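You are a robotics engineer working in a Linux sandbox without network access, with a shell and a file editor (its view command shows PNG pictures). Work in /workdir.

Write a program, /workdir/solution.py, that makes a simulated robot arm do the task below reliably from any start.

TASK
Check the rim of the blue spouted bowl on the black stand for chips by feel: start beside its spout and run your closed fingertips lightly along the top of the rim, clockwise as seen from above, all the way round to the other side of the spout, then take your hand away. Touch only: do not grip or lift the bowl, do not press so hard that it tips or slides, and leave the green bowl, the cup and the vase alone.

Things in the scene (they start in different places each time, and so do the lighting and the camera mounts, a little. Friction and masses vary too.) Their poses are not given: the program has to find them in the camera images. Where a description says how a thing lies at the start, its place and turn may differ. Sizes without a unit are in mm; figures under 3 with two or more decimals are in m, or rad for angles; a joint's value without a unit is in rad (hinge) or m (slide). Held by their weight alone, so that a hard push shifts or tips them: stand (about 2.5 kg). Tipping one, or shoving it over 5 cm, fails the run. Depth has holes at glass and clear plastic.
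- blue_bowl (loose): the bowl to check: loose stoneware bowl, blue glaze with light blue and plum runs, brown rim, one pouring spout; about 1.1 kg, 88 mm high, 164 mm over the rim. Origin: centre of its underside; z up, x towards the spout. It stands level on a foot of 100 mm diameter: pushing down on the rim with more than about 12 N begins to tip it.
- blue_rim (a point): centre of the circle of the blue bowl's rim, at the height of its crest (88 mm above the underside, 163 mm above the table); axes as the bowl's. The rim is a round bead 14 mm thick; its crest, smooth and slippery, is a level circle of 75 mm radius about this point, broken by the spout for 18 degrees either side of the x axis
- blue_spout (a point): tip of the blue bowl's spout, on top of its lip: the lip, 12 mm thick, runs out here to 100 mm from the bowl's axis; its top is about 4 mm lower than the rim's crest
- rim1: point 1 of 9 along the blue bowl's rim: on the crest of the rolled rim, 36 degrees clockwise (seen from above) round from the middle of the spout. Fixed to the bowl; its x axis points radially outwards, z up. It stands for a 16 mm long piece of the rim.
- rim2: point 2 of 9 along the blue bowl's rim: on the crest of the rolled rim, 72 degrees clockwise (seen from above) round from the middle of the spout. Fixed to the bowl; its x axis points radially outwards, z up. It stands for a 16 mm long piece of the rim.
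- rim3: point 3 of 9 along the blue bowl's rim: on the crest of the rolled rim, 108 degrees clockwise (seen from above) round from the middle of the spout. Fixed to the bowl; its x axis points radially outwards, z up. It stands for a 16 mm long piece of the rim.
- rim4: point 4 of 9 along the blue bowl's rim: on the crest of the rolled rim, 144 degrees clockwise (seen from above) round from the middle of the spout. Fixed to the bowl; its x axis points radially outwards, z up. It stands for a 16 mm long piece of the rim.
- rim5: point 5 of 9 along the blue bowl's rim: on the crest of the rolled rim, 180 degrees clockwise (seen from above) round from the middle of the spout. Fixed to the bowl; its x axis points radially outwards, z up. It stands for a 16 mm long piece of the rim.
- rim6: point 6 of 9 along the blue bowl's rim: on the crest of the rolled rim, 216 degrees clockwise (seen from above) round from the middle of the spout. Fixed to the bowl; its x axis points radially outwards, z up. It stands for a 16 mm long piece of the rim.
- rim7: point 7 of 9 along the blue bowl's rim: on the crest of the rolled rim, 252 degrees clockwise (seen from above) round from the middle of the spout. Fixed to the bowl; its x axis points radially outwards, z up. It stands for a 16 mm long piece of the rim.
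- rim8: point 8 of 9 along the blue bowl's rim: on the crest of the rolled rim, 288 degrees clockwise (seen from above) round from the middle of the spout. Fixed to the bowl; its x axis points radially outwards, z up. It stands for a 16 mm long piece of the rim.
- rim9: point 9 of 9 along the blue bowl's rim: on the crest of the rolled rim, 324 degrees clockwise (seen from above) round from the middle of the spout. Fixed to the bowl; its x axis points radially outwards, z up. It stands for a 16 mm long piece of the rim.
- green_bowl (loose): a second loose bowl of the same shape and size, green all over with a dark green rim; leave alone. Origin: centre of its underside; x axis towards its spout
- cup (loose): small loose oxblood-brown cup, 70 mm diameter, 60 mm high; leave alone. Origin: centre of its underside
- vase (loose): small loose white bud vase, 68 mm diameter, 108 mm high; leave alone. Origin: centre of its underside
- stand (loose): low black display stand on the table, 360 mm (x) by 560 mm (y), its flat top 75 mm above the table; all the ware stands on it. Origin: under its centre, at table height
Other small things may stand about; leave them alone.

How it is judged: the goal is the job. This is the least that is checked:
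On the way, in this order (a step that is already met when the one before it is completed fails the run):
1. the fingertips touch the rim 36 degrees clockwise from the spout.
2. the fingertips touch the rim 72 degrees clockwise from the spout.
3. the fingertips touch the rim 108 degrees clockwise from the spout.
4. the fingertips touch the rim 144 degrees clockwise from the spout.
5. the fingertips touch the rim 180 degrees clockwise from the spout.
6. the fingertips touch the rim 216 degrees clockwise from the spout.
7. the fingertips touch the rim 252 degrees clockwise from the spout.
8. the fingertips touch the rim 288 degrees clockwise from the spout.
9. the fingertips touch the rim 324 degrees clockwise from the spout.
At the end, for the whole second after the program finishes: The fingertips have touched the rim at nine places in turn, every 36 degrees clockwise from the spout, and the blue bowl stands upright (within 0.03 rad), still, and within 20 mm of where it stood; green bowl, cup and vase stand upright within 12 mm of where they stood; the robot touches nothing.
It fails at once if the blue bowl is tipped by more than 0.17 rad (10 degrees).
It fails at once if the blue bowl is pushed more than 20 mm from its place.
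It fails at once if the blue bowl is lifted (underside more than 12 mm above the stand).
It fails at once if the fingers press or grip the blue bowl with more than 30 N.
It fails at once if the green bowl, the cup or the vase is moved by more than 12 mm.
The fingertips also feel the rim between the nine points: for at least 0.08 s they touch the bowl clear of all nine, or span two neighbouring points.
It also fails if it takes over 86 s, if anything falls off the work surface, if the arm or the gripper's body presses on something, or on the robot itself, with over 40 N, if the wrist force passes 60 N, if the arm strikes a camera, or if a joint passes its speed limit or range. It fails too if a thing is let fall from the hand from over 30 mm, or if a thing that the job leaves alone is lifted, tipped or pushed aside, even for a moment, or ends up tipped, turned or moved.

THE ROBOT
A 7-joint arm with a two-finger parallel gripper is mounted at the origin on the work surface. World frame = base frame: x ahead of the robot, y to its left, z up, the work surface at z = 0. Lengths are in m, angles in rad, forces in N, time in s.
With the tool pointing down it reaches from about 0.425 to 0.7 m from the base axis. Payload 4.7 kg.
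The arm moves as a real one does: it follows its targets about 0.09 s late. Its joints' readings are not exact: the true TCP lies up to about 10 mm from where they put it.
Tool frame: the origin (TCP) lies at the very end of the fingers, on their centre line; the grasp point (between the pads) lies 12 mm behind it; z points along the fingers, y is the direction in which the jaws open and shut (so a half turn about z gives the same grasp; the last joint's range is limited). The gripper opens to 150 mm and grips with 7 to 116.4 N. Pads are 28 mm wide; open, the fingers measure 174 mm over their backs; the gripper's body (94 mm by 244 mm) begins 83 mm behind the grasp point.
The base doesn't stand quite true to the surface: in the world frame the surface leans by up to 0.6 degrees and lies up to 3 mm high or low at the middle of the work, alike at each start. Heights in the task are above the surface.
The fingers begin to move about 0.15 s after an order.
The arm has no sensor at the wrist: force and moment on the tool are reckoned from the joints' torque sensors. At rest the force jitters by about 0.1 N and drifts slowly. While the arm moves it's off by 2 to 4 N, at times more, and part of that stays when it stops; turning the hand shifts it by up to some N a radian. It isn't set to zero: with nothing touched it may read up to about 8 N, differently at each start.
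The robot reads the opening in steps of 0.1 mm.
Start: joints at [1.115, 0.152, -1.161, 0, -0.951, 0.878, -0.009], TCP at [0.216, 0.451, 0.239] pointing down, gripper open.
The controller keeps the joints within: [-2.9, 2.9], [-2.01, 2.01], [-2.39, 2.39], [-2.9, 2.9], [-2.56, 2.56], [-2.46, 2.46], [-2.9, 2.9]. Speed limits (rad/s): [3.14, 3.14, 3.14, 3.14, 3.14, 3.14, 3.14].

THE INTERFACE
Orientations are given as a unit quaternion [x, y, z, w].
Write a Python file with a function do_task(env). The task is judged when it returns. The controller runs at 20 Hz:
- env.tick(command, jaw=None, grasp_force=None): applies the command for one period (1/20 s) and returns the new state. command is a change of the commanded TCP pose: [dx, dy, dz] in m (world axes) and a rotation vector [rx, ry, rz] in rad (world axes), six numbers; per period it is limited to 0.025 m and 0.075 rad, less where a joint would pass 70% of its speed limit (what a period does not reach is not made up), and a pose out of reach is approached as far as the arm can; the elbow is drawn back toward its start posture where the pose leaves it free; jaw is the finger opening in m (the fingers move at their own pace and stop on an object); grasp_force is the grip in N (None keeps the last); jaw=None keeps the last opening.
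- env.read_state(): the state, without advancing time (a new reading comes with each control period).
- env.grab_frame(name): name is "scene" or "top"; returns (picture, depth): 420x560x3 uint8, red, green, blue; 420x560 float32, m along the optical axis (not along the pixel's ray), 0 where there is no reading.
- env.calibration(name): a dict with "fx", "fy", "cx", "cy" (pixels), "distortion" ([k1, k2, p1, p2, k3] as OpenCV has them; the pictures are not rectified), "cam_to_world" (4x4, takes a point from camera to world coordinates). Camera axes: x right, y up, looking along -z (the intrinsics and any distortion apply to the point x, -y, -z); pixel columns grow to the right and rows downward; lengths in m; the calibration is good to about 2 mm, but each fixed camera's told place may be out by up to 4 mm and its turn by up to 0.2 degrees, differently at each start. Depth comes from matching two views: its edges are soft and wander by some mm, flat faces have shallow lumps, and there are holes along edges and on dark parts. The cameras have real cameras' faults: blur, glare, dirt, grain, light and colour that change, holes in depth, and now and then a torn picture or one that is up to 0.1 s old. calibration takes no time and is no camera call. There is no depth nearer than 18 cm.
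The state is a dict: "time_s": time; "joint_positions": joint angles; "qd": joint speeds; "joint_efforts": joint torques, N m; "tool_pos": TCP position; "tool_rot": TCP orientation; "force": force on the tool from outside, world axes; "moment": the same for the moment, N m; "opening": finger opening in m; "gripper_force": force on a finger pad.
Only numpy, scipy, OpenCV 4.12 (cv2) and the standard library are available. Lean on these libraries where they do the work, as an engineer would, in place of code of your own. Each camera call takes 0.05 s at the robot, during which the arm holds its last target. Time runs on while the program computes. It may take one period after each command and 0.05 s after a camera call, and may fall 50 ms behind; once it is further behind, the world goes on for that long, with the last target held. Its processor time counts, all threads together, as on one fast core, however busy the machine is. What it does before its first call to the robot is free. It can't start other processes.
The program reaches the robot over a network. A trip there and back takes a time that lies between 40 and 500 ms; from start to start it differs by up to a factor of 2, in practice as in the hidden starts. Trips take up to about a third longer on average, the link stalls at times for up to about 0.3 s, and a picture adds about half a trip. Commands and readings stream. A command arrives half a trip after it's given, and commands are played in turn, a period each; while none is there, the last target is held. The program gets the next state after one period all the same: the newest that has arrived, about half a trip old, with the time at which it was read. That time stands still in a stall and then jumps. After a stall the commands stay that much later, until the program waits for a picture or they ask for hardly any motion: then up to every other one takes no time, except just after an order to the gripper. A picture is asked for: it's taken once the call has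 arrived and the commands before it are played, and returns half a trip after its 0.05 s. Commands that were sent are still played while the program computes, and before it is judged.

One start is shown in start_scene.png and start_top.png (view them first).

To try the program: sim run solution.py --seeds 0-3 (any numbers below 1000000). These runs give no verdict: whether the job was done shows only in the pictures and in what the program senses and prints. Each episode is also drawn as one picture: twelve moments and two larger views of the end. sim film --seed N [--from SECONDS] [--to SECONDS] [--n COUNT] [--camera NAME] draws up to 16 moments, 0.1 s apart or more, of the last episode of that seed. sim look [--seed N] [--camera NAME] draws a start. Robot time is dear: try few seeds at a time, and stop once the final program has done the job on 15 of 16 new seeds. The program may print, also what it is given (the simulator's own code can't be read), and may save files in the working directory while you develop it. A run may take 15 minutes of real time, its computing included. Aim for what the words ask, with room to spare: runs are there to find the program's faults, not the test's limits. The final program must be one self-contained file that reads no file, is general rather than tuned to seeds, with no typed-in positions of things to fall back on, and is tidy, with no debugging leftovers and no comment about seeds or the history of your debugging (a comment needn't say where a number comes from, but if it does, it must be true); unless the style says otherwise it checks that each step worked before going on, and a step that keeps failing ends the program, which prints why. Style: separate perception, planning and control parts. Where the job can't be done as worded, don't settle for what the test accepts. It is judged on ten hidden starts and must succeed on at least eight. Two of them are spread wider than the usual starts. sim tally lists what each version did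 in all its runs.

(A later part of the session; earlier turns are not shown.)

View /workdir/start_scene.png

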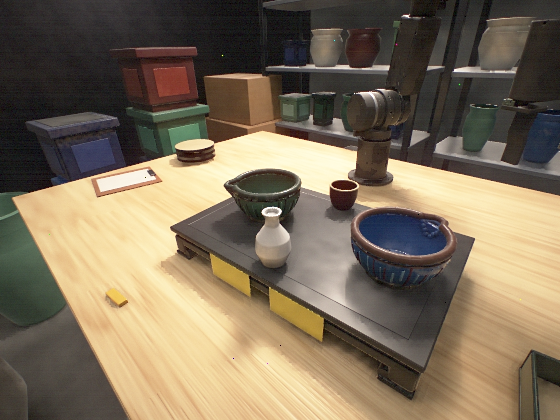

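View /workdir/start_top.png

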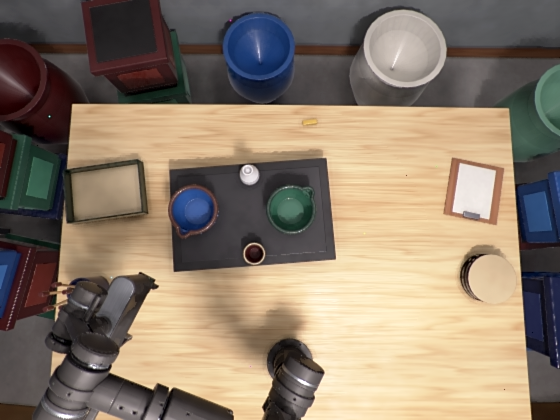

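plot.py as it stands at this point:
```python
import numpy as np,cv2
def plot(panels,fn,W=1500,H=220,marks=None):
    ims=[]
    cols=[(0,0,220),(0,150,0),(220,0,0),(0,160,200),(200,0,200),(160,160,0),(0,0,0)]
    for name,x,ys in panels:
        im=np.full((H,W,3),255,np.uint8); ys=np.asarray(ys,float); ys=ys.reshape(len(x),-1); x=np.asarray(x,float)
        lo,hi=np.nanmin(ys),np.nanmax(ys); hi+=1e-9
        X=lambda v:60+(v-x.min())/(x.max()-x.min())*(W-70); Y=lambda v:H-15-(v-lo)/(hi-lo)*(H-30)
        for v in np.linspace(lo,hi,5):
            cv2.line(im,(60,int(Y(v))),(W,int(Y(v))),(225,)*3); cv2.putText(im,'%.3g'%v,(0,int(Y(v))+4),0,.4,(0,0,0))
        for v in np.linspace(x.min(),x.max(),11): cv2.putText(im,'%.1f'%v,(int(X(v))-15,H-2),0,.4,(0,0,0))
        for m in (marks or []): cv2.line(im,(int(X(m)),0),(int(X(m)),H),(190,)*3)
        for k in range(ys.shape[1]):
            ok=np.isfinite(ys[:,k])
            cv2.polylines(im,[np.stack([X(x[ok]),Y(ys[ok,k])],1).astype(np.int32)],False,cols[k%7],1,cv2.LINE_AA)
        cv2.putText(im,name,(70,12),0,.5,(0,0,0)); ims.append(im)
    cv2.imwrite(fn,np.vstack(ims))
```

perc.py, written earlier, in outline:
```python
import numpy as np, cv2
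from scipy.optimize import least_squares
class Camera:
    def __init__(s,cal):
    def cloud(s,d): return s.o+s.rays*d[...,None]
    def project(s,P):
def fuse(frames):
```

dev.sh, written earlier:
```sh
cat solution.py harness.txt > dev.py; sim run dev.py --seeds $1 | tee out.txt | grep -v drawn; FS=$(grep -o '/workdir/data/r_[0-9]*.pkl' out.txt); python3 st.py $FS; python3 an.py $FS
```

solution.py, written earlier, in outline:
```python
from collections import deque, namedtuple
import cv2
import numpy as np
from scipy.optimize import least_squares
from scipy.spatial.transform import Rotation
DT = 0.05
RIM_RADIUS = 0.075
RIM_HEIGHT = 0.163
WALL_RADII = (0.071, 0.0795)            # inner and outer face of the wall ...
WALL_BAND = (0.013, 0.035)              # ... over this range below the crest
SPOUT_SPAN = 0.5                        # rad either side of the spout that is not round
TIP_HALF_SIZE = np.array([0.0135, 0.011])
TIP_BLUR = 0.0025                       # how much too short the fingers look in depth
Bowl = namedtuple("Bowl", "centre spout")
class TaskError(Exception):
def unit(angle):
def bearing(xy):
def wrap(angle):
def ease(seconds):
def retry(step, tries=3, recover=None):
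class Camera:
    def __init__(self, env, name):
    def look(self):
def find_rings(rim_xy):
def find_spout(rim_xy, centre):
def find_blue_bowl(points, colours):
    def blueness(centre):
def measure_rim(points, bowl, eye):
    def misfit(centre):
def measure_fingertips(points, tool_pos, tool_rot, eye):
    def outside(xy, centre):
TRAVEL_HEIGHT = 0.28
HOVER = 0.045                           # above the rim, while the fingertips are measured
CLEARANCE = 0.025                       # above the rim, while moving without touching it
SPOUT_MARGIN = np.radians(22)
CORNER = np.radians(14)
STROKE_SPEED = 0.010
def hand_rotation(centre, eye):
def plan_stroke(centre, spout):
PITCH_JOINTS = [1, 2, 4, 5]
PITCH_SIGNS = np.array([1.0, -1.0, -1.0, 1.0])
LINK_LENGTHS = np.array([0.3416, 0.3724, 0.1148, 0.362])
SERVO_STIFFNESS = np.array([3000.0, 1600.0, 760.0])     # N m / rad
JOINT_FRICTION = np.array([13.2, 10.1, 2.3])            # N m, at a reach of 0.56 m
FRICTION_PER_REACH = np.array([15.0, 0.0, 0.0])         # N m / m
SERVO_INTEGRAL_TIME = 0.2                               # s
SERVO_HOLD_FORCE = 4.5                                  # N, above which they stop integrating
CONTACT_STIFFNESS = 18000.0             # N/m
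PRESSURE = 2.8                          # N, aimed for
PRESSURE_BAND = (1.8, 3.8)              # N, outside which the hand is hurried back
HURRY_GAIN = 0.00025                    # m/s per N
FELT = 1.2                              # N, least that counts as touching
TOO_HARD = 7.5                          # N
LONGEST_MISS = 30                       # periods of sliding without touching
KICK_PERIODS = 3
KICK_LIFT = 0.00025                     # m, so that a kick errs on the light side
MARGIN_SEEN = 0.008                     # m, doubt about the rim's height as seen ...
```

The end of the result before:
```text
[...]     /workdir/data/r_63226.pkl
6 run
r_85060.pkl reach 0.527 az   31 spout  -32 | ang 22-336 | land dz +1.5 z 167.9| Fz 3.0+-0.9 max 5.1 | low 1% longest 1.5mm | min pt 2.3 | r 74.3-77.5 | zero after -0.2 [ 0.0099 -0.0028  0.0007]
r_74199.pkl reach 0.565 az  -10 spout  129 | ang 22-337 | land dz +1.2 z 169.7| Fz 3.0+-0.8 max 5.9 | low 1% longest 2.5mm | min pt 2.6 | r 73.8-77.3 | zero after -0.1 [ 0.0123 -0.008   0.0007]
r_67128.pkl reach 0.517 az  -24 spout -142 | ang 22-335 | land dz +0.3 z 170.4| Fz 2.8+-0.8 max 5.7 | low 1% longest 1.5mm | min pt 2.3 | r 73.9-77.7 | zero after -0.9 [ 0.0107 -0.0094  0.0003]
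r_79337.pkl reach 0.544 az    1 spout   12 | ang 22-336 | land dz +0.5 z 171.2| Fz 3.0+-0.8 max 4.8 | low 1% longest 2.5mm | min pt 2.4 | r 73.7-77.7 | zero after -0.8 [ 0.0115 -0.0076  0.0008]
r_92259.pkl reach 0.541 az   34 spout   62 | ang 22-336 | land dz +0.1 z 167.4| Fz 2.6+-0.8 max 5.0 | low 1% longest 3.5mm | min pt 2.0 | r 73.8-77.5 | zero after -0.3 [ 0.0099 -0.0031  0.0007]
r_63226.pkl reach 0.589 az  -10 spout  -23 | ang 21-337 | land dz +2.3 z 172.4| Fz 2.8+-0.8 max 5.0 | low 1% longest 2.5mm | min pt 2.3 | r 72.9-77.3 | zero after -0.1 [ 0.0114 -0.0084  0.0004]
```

```bash
cd /workdir; cat > a13.py <<'E'
import pickle,numpy as np,sys
from plot import plot
np.set_printoptions(precision=2,suppress=True,linewidth=200)
D=pickle.load(open(sys.argv[1],'rb')); L=D['log']; tag=np.array([l[0] for l in L]); g=lambda n:np.array([l[2][n] for l in L]); t=np.arange(len(L))*.05
F=g('force')-g('force')[tag=='tare'].mean(0); p=g('tool_pos'); ts=g('time_s')
plot([('F',t,F),('z',t,p[:,2].clip(.165,.2)),('lag',t,ts-t),('qd',t,g('qd'))],'pics/z.png',marks=[t[i] for i in range(1,len(L)) if tag[i]!=tag[i-1]],H=280)
print([(round(t[i],2),tag[i],round(ts[i]-ts[i-1],2)) for i in range(1,len(L)) if ts[i]-ts[i-1]>.12])
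n=np.linalg.norm(F,axis=1); n[:100]=0
for i in np.sort(np.argsort(-n)[:6]): print(t[i],tag[i],F[i],p[i]*1e3)
E
python3 a13.py data/r_74199.pkl
```

View /workdir/pics/z.png

```text
[(np.float64(0.5), np.str_('move'), np.float64(1.62)), (np.float64(2.5), np.str_('move'), np.float64(0.15)), (np.float64(5.35), np.str_('hold'), np.float64(0.87))]
20.05 stroke [-3.2  -0.53  5.44] [562.92 -19.31 170.23]
20.1 stroke [-2.77 -0.52  6.22] [563.7  -19.36 170.18]
20.150000000000002 stroke [-2.37 -0.68  5.92] [564.   -19.41 170.21]
20.200000000000003 stroke [-3.44 -0.89  6.24] [564.17 -19.42 170.2 ]
20.25 stroke [-3.22 -0.36  5.6 ] [564.73 -19.45 170.22]
20.35 stroke [-3.08 -1.5   5.52] [565.82 -19.5  170.29]
```

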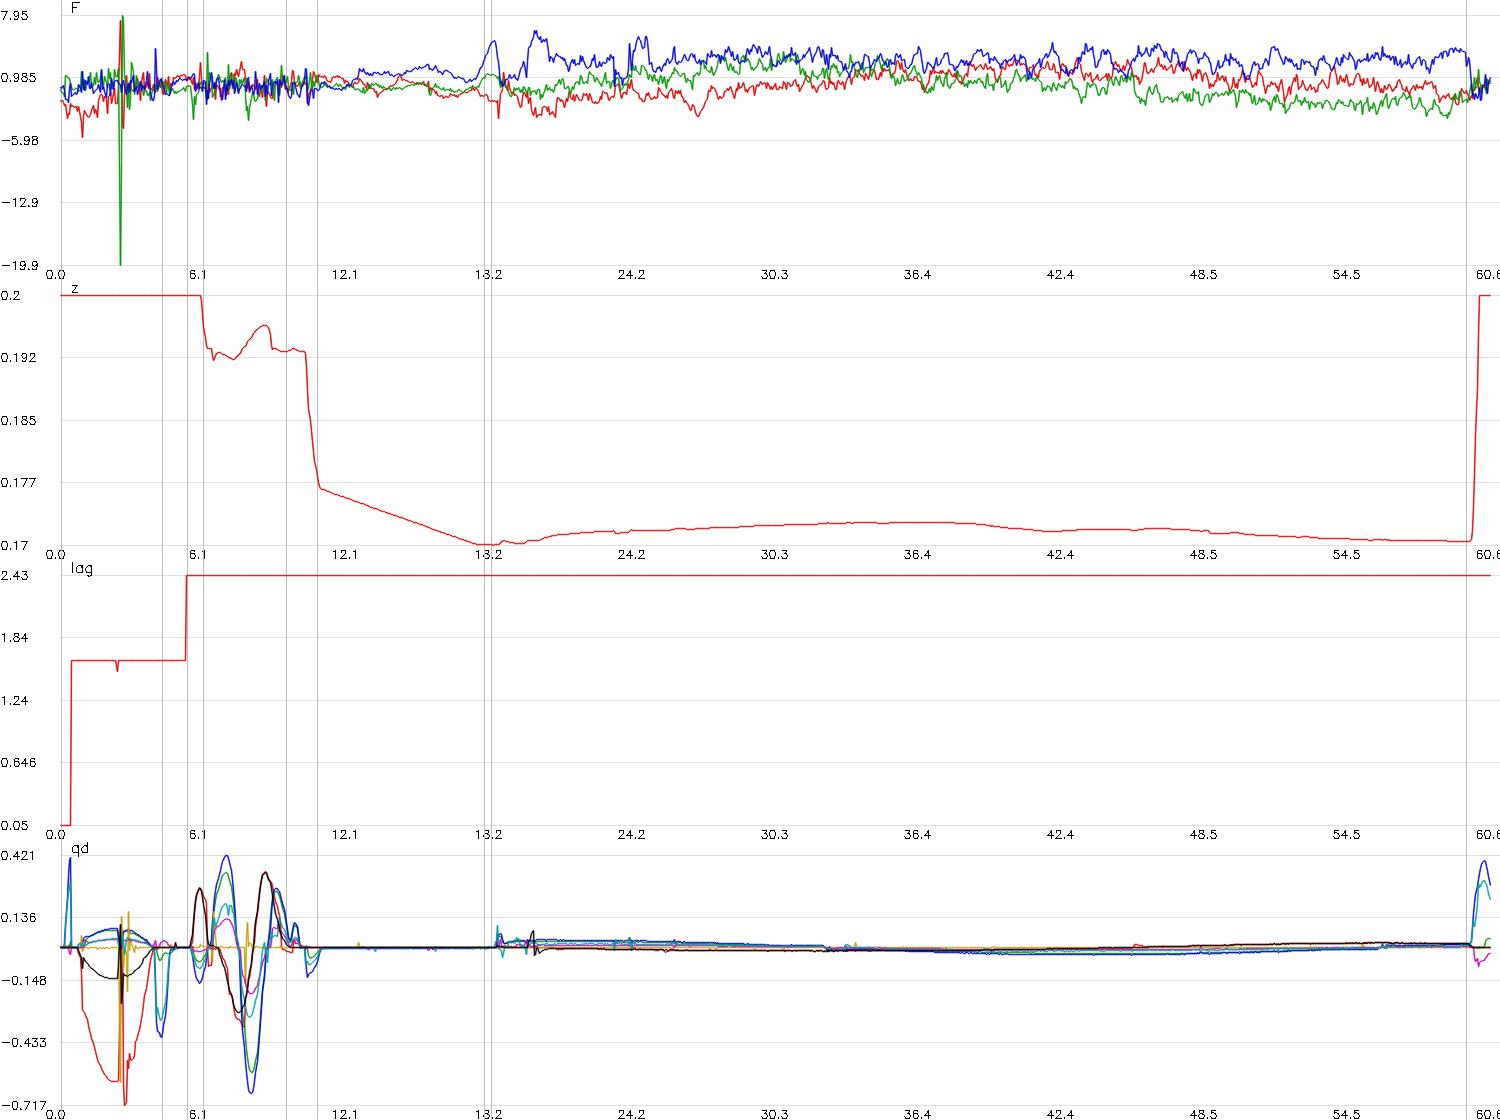

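```bash
cd /workdir; sh dev.sh 106-111; cp out.txt out2.txt; cat > ov.py <<'E'
import pickle,numpy as np,sys,cv2
from perc import Camera
import solution as S
class E:
    def __init__(s,c,fr): s.c=c;s.fr=list(fr)
    def calibration(s,n): return s.c
    def grab_frame(s,n): return s.fr.pop(0)
T=[]
for f in sys.argv[1:]:
    D=pickle.load(open(f,'rb')); L=D['log']; fr={n:[x[2] for x in D['pics'] if x[0]==n] for n in('top','scene')}
    b=S.find_blue_bowl(*S.Camera(E(D['cals']['top'],fr['top']),'').look()); cam=Camera(D['cals']['top'])
    st=[l for l in L if l[0]=='stroke']; p=np.array([l[2]['tool_pos'] for l in st]); p[:,:2]+=b.centre-st[0][3]['rim'][:2]; p[:,2]=.163
    c=cam.project([*b.centre,.163])[0].astype(int); im=cv2.resize(fr['top'][0][0][c[1]-40:c[1]+40,c[0]-40:c[0]+40,::-1],None,fx=3,fy=3,interpolation=cv2.INTER_CUBIC)
    uv=((cam.project(p)-c+40.5)*3).astype(np.int32); cv2.polylines(im,[uv],False,(0,255,255),1); cv2.circle(im,tuple(map(int,uv[0])),4,(0,255,0),-1); cv2.circle(im,tuple(map(int,uv[-1])),4,(0,0,255),-1)
    cs=Camera(D['cals']['scene']); c=cs.project([*b.centre,.14])[0].astype(int); c=np.clip(c,60,[500,360])
    g=lambda fs:np.mean([cv2.cvtColor(x[0],cv2.COLOR_RGB2GRAY) for x in fs],0)[c[1]-60:c[1]+60,c[0]-60:c[0]+60]
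    a,z=g(fr['scene'][:3]),g(fr['scene'][-3:]); z=z*a.mean()/z.mean()
    T.append(np.hstack([im,cv2.resize(np.dstack([a,a,z]).clip(0,255).astype(np.uint8),None,fx=2,fy=2)]))
cv2.imwrite('pics/z.png',np.vstack([np.hstack(T[i:i+3]) for i in range(0,len(T),3)]))
E
python3 ov.py $(cat out1.txt out2.txt | grep -o '/workdir/data/r_[0-9]*.pkl')
```

View /workdir/pics/z.png

```text
seed 106: ran (66.49 s, 0.05 s of it while the program computed)
  peaks (forces smoothed over 0.04 s; joint_speed as a share of its limit): {'wrist_N': 5.45, 'joint_speed': 0.26}
  printed:
    Felt the rim all the way round; the bowl is within 0.3 mm of its place.
    /workdir/data/r_65866.pkl
seed 107: ran (64.63 s, 0.07 s of it while the program computed)
  peaks (forces smoothed over 0.04 s; joint_speed as a share of its limit): {'wrist_N': 6.06, 'joint_speed': 0.2}
  printed:
    Felt the rim all the way round; the bowl is within 0.3 mm of its place.
    /workdir/data/r_62100.pkl
seed 108: ran (62.36 s, 0.06 s of it while the program computed)
  peaks (forces smoothed over 0.04 s; joint_speed as a share of its limit): {'wrist_N': 4.41, 'joint_speed': 0.2}
  printed:
    Felt the rim all the way round; the bowl is within 0.2 mm of its place.
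    /workdir/data/r_84953.pkl
seed 109: ran (64.39 s, 0.12 s of it while the program computed)
  peaks (forces smoothed over 0.04 s; joint_speed as a share of its limit): {'wrist_N': 4.43, 'joint_speed': 0.22}
  printed:
    Felt the rim all the way round; the bowl is within 0.2 mm of its place.
    /workdir/data/r_73308.pkl
seed 110: ran (65.15 s, 0.07 s of it while the program computed)
  peaks (forces smoothed over 0.04 s; joint_speed as a share of its limit): {'wrist_N': 6.08, 'joint_speed': 0.24}
  printed:
    Felt the rim all the way round; the bowl is within 0.1 mm of its place.
    /workdir/data/r_73851.pkl
seed 111: ran (63.25 s, 0.19 s of it while the program computed)
  peaks (forces smoothed over 0.04 s; joint_speed as a share of its limit): {'wrist_N': 5.29, 'joint_speed': 0.2}
  printed:
    Felt the rim all the way round; the bowl is within 0.2 mm of its place.
    /workdir/data/r_96211.pkl
6 run
r_65866.pkl reach 0.627 az    4 spout  161 | ang 22-337 | land dz -0.8 z 169.8| Fz 2.6+-0.7 max 5.0 | low 1% longest 3.5mm | min pt 1.8 | r 74.1-77.3 | zero after 0.1 [ 0.0117 -0.0068  0.0007]
r_62100.pkl reach 0.559 az  -30 spout -171 | ang 22-336 | land dz +2.5 z 171.1| Fz 2.8+-1.0 max 5.8 | low 1% longest 4.0mm | min pt 2.1 | r 70.4-77.8 | zero after -0.6 [ 0.0114 -0.0111  0.0002]
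r_84953.pkl reach 0.567 az    1 spout    8 | ang 22-337 | land dz +3.0 z 171.5| Fz 2.4+-0.7 max 5.5 | low 2% longest 3.0mm | min pt 2.0 | r 74.4-77.5 | zero after 0.1 [ 0.0119 -0.0069  0.0006]
r_73308.pkl reach 0.582 az   29 spout -116 | ang 22-337 | land dz -0.0 z 168.2| Fz 2.6+-0.7 max 5.2 | low 0% longest 1.0mm | min pt 2.0 | r 73.6-77.8 | zero after -0.3 [ 0.0087 -0.0041  0.0005]
r_73851.pkl reach 0.611 az    8 spout   79 | ang 22-336 | land dz +0.6 z 170.5| Fz 2.8+-0.8 max 5.5 | low 1% longest 2.5mm | min pt 1.9 | r 73.9-77.6 | zero after 0.2 [ 0.0103 -0.0065  0.0005]
r_96211.pkl reach 0.562 az   23 spout   43 | ang 22-337 | land dz +1.5 z 169.0| Fz 2.2+-0.7 max 4.5 | low 2% longest 2.0mm | min pt 1.8 | r 73.6-77.8 | zero after -0.1 [ 0.0106 -0.0046  0.0005]
```

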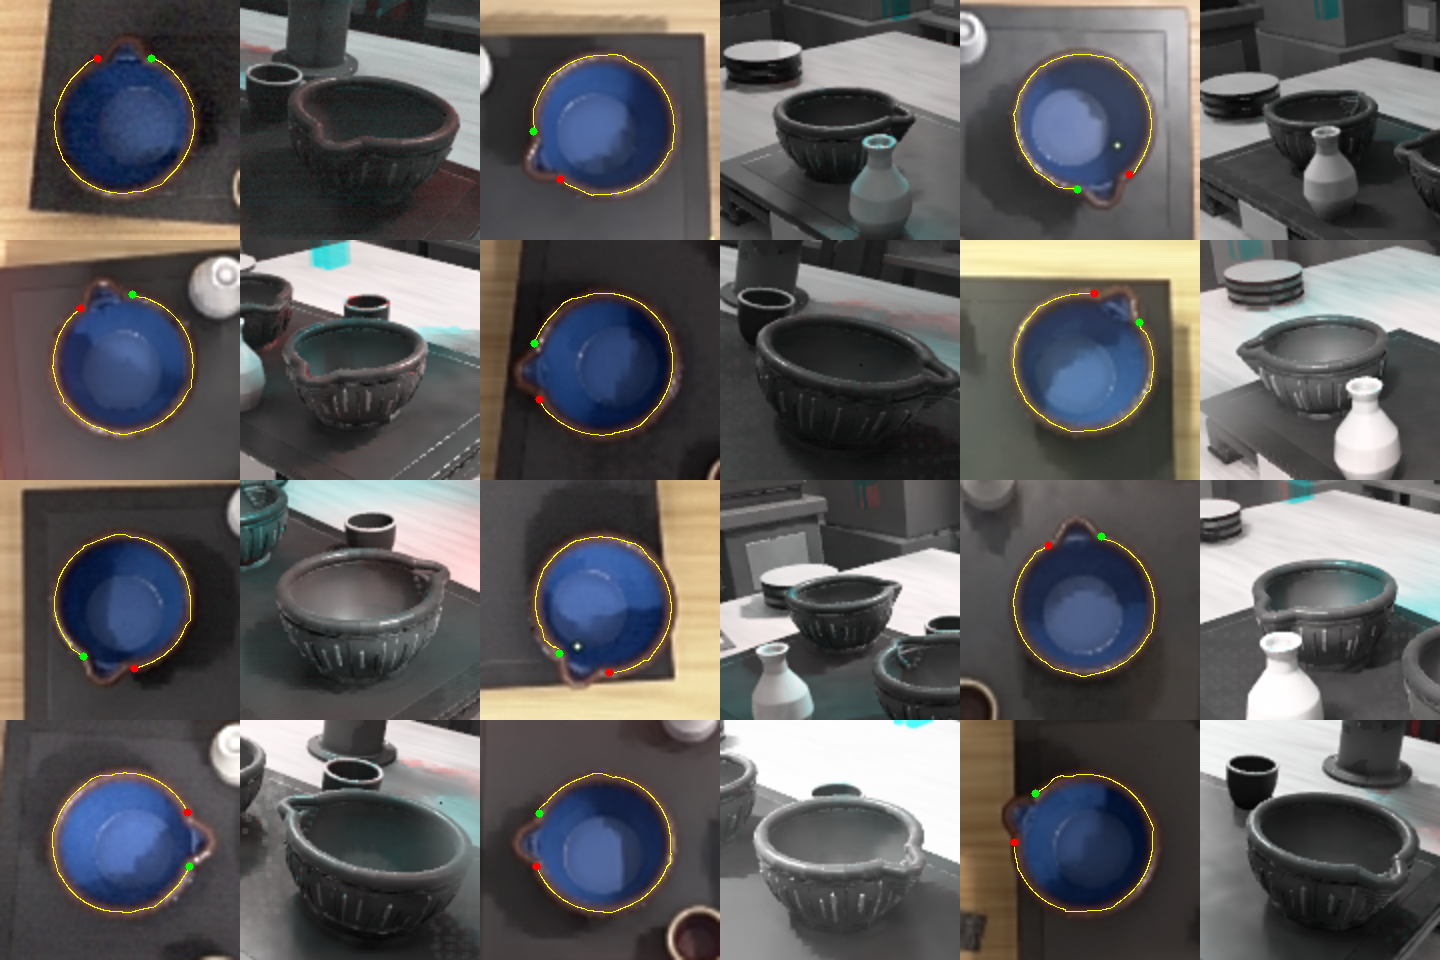

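```bash
cd /workdir; md5sum solution.py; sim run solution.py --seeds 112-115 | tee out3.txt; sim tally; python3 - <<'E'
import cv2,re,numpy as np
fs=re.findall(r'/workdir/pics/\S+png',open('/workdir/out3.txt').read()); im=[cv2.imread(f) for f in fs]
cv2.imwrite('/workdir/pics/z.png',np.vstack([np.hstack([cv2.resize(i,None,fx=.75,fy=.75,interpolation=cv2.INTER_AREA) for i in im[k:k+2]]) for k in (0,2)]))
E
```

View /workdir/pics/z.png

```text
1c8e3dbf7f21f9cbb5a5939ea6907f83  solution.py
seed 112: ran (64.71 s, 0.05 s of it while the program computed)
  peaks (forces smoothed over 0.04 s; joint_speed as a share of its limit): {'wrist_N': 6.55, 'joint_speed': 0.24}
  printed:
    Felt the rim all the way round; the bowl is within 0.2 mm of its place.
seed 113: ran (63.49 s)
  peaks (forces smoothed over 0.04 s; joint_speed as a share of its limit): {'wrist_N': 6.43, 'joint_speed': 0.26}
  printed:
    Felt the rim all the way round; the bowl is within 0.9 mm of its place.
seed 114: ran (63.88 s, 0.1 s of it while the program computed)
  peaks (forces smoothed over 0.04 s; joint_speed as a share of its limit): {'wrist_N': 5.09, 'joint_speed': 0.2}
  printed:
    Felt the rim all the way round; the bowl is within 0.1 mm of its place.
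seed 115: ran (64.53 s, 0.05 s of it while the program computed)
  peaks (forces smoothed over 0.04 s; joint_speed as a share of its limit): {'wrist_N': 4.02, 'joint_speed': 0.22}
  printed:
    Felt the rim all the way round; the bowl is within 0.4 mm of its place.
seed 112 drawn, picture: /workdir/pics/film_37_112.png
seed 113 drawn, picture: /workdir/pics/film_37_113.png
seed 114 drawn, picture: /workdir/pics/film_37_114.png
seed 115 drawn, picture: /workdir/pics/film_37_115.png
4 run
version 1, grab.py: 6 runs, on seeds 0-5; peak wrist force 0 N, highest fall 0 mm, largest shift of a thing to be left alone 0 mm
version 2, exp1.py: 2 runs, on seeds 0-1; peak wrist force 7 N, highest fall 0 mm, largest shift of a thing to be left alone 0 mm
version 3, exp2.py: 1 runs, on seeds 2; peak wrist force 3 N, highest fall 0 mm, largest shift of a thing to be left alone 0 mm
version 4, dev.py: 2 runs, on seeds 0-1; peak wrist force 8 N, highest fall 0 mm, largest shift of a thing to be left alone 0 mm
version 5, dev.py: 2 runs, on seeds 0-1; peak wrist force 10 N, highest fall 0 mm, largest shift of a thing to be left alone 2 mm
version 6, exp3.py: 1 runs, on seeds 3; peak wrist force 4 N, highest fall 0 mm, largest shift of a thing to be left alone 0 mm
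version 7, exp3.py: 1 runs, on seeds 4; peak wrist force 4 N, highest fall 0 mm, largest shift of a thing to be left alone 0 mm
version 8, dev.py: 4 runs, on seeds 0,5-7; peak wrist force 7 N, highest fall 0 mm, largest shift of a thing to be left alone 0 mm
version 9, fault.py: 1 runs, on seeds 8; peak wrist force 5 N, highest fall 0 mm, largest shift of a thing to be left alone 0 mm
version 10, fault.py: 1 runs, on seeds 8; peak wrist force 5 N, highest fall 0 mm, largest shift of a thing to be left alone 0 mm
version 11, dev.py: 12 runs, on seeds 100-111; peak wrist force 13 N, highest fall 0 mm, largest shift of a thing to be left alone 0 mm
version 12, solution.py as it stands: 4 runs, on seeds 112-115; peak wrist force 6 N, highest fall 0 mm, largest shift of a thing to be left alone 0 mm
```

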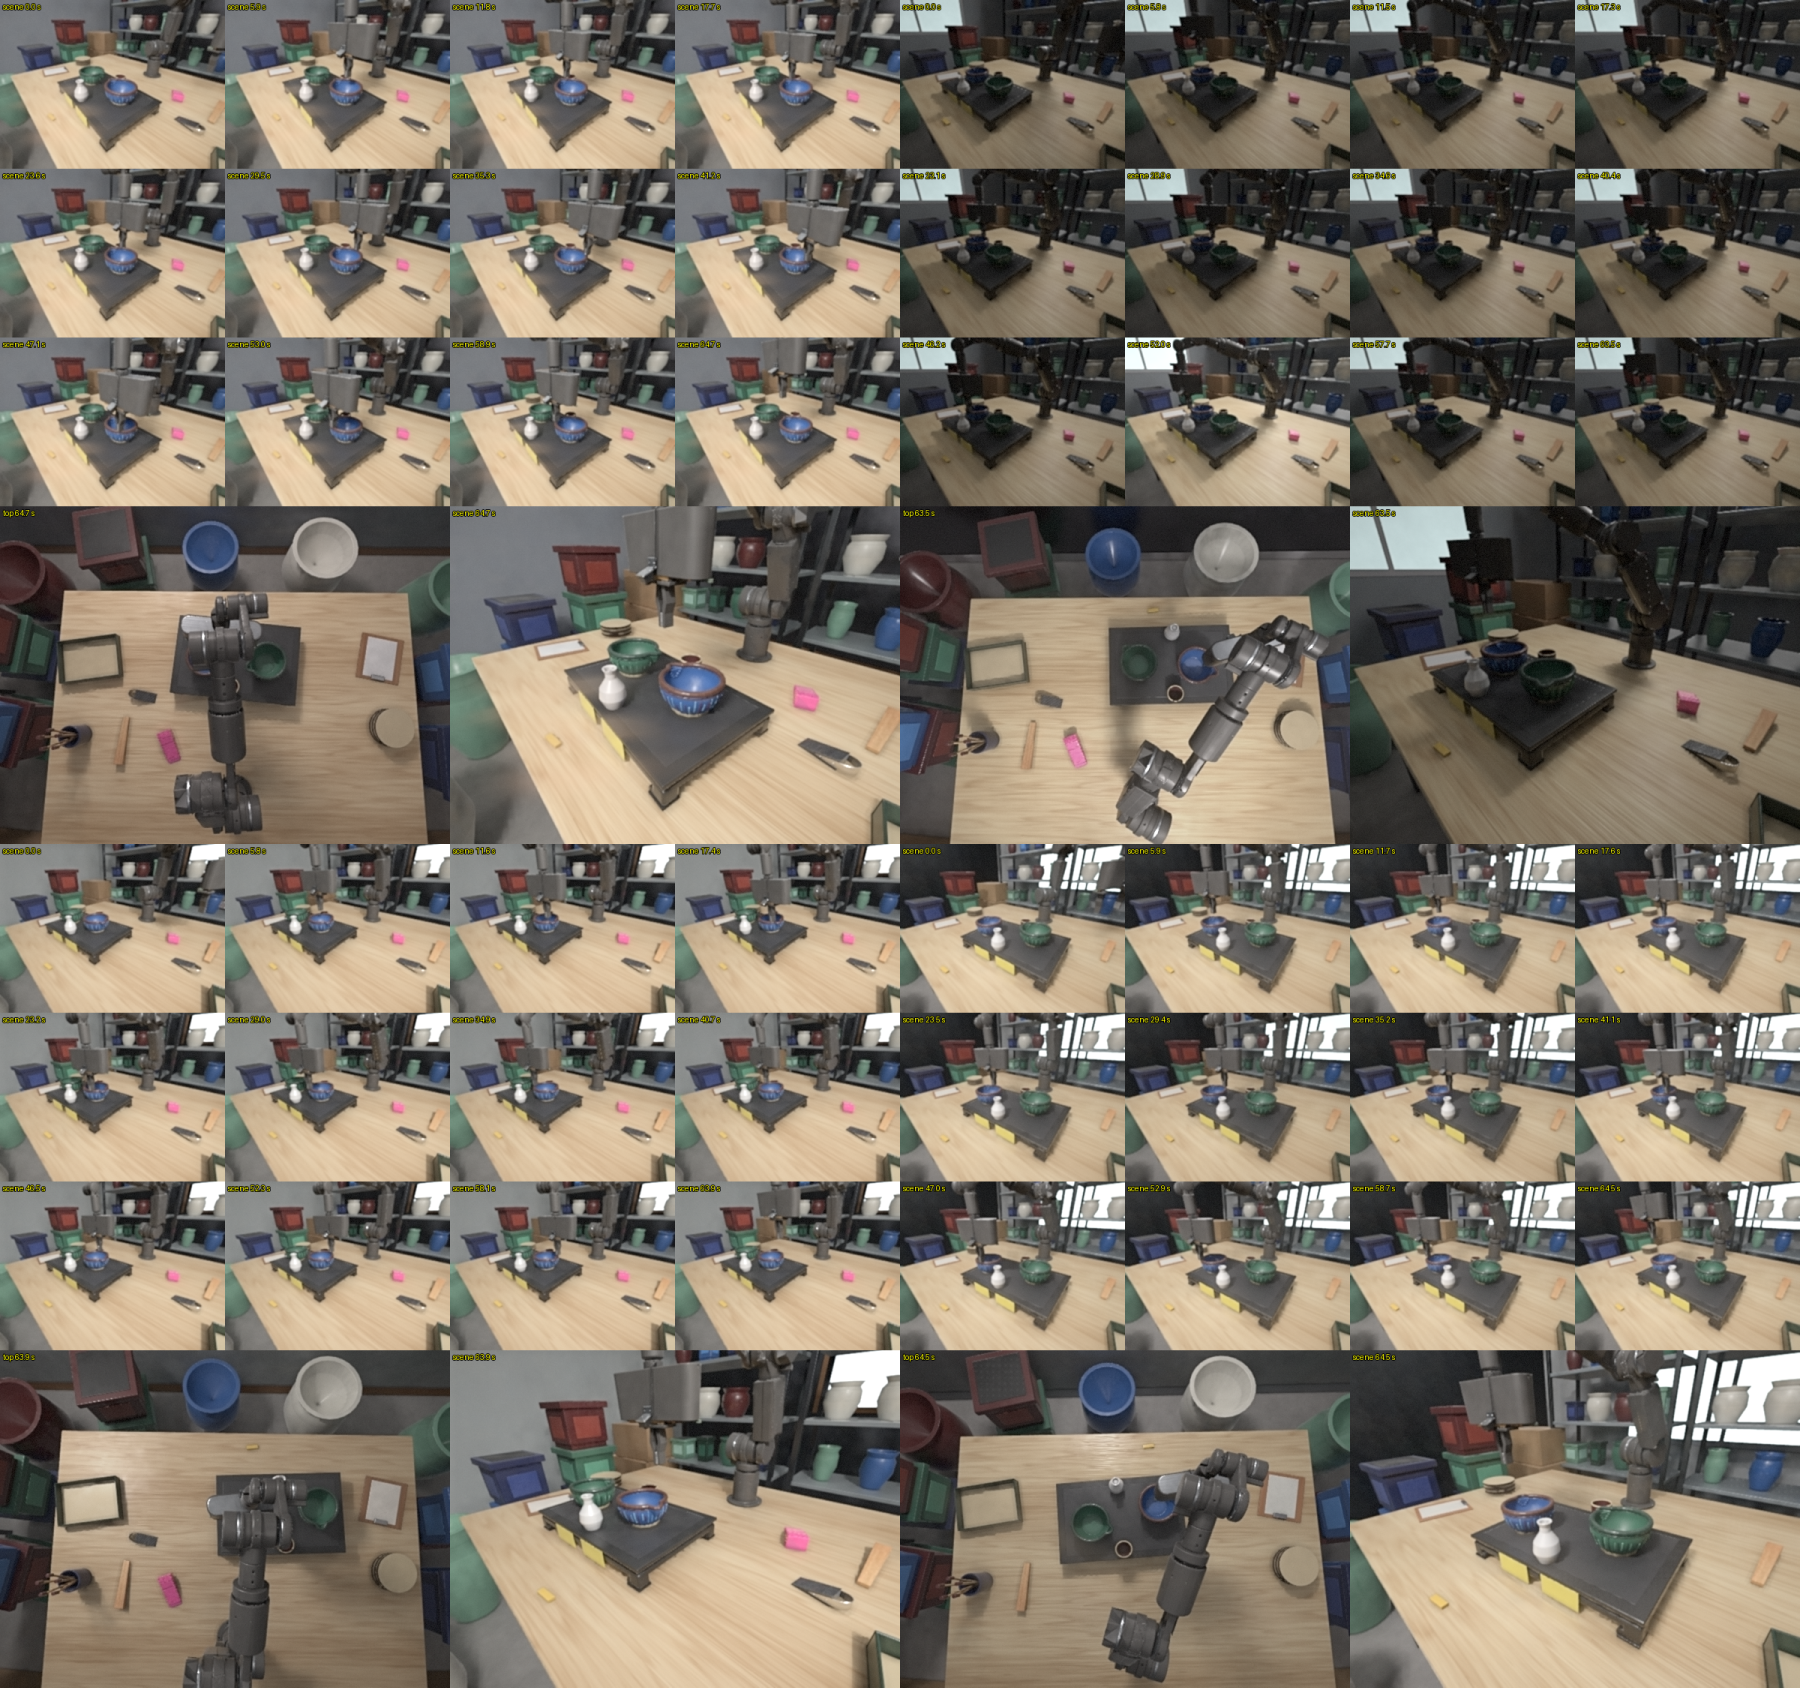

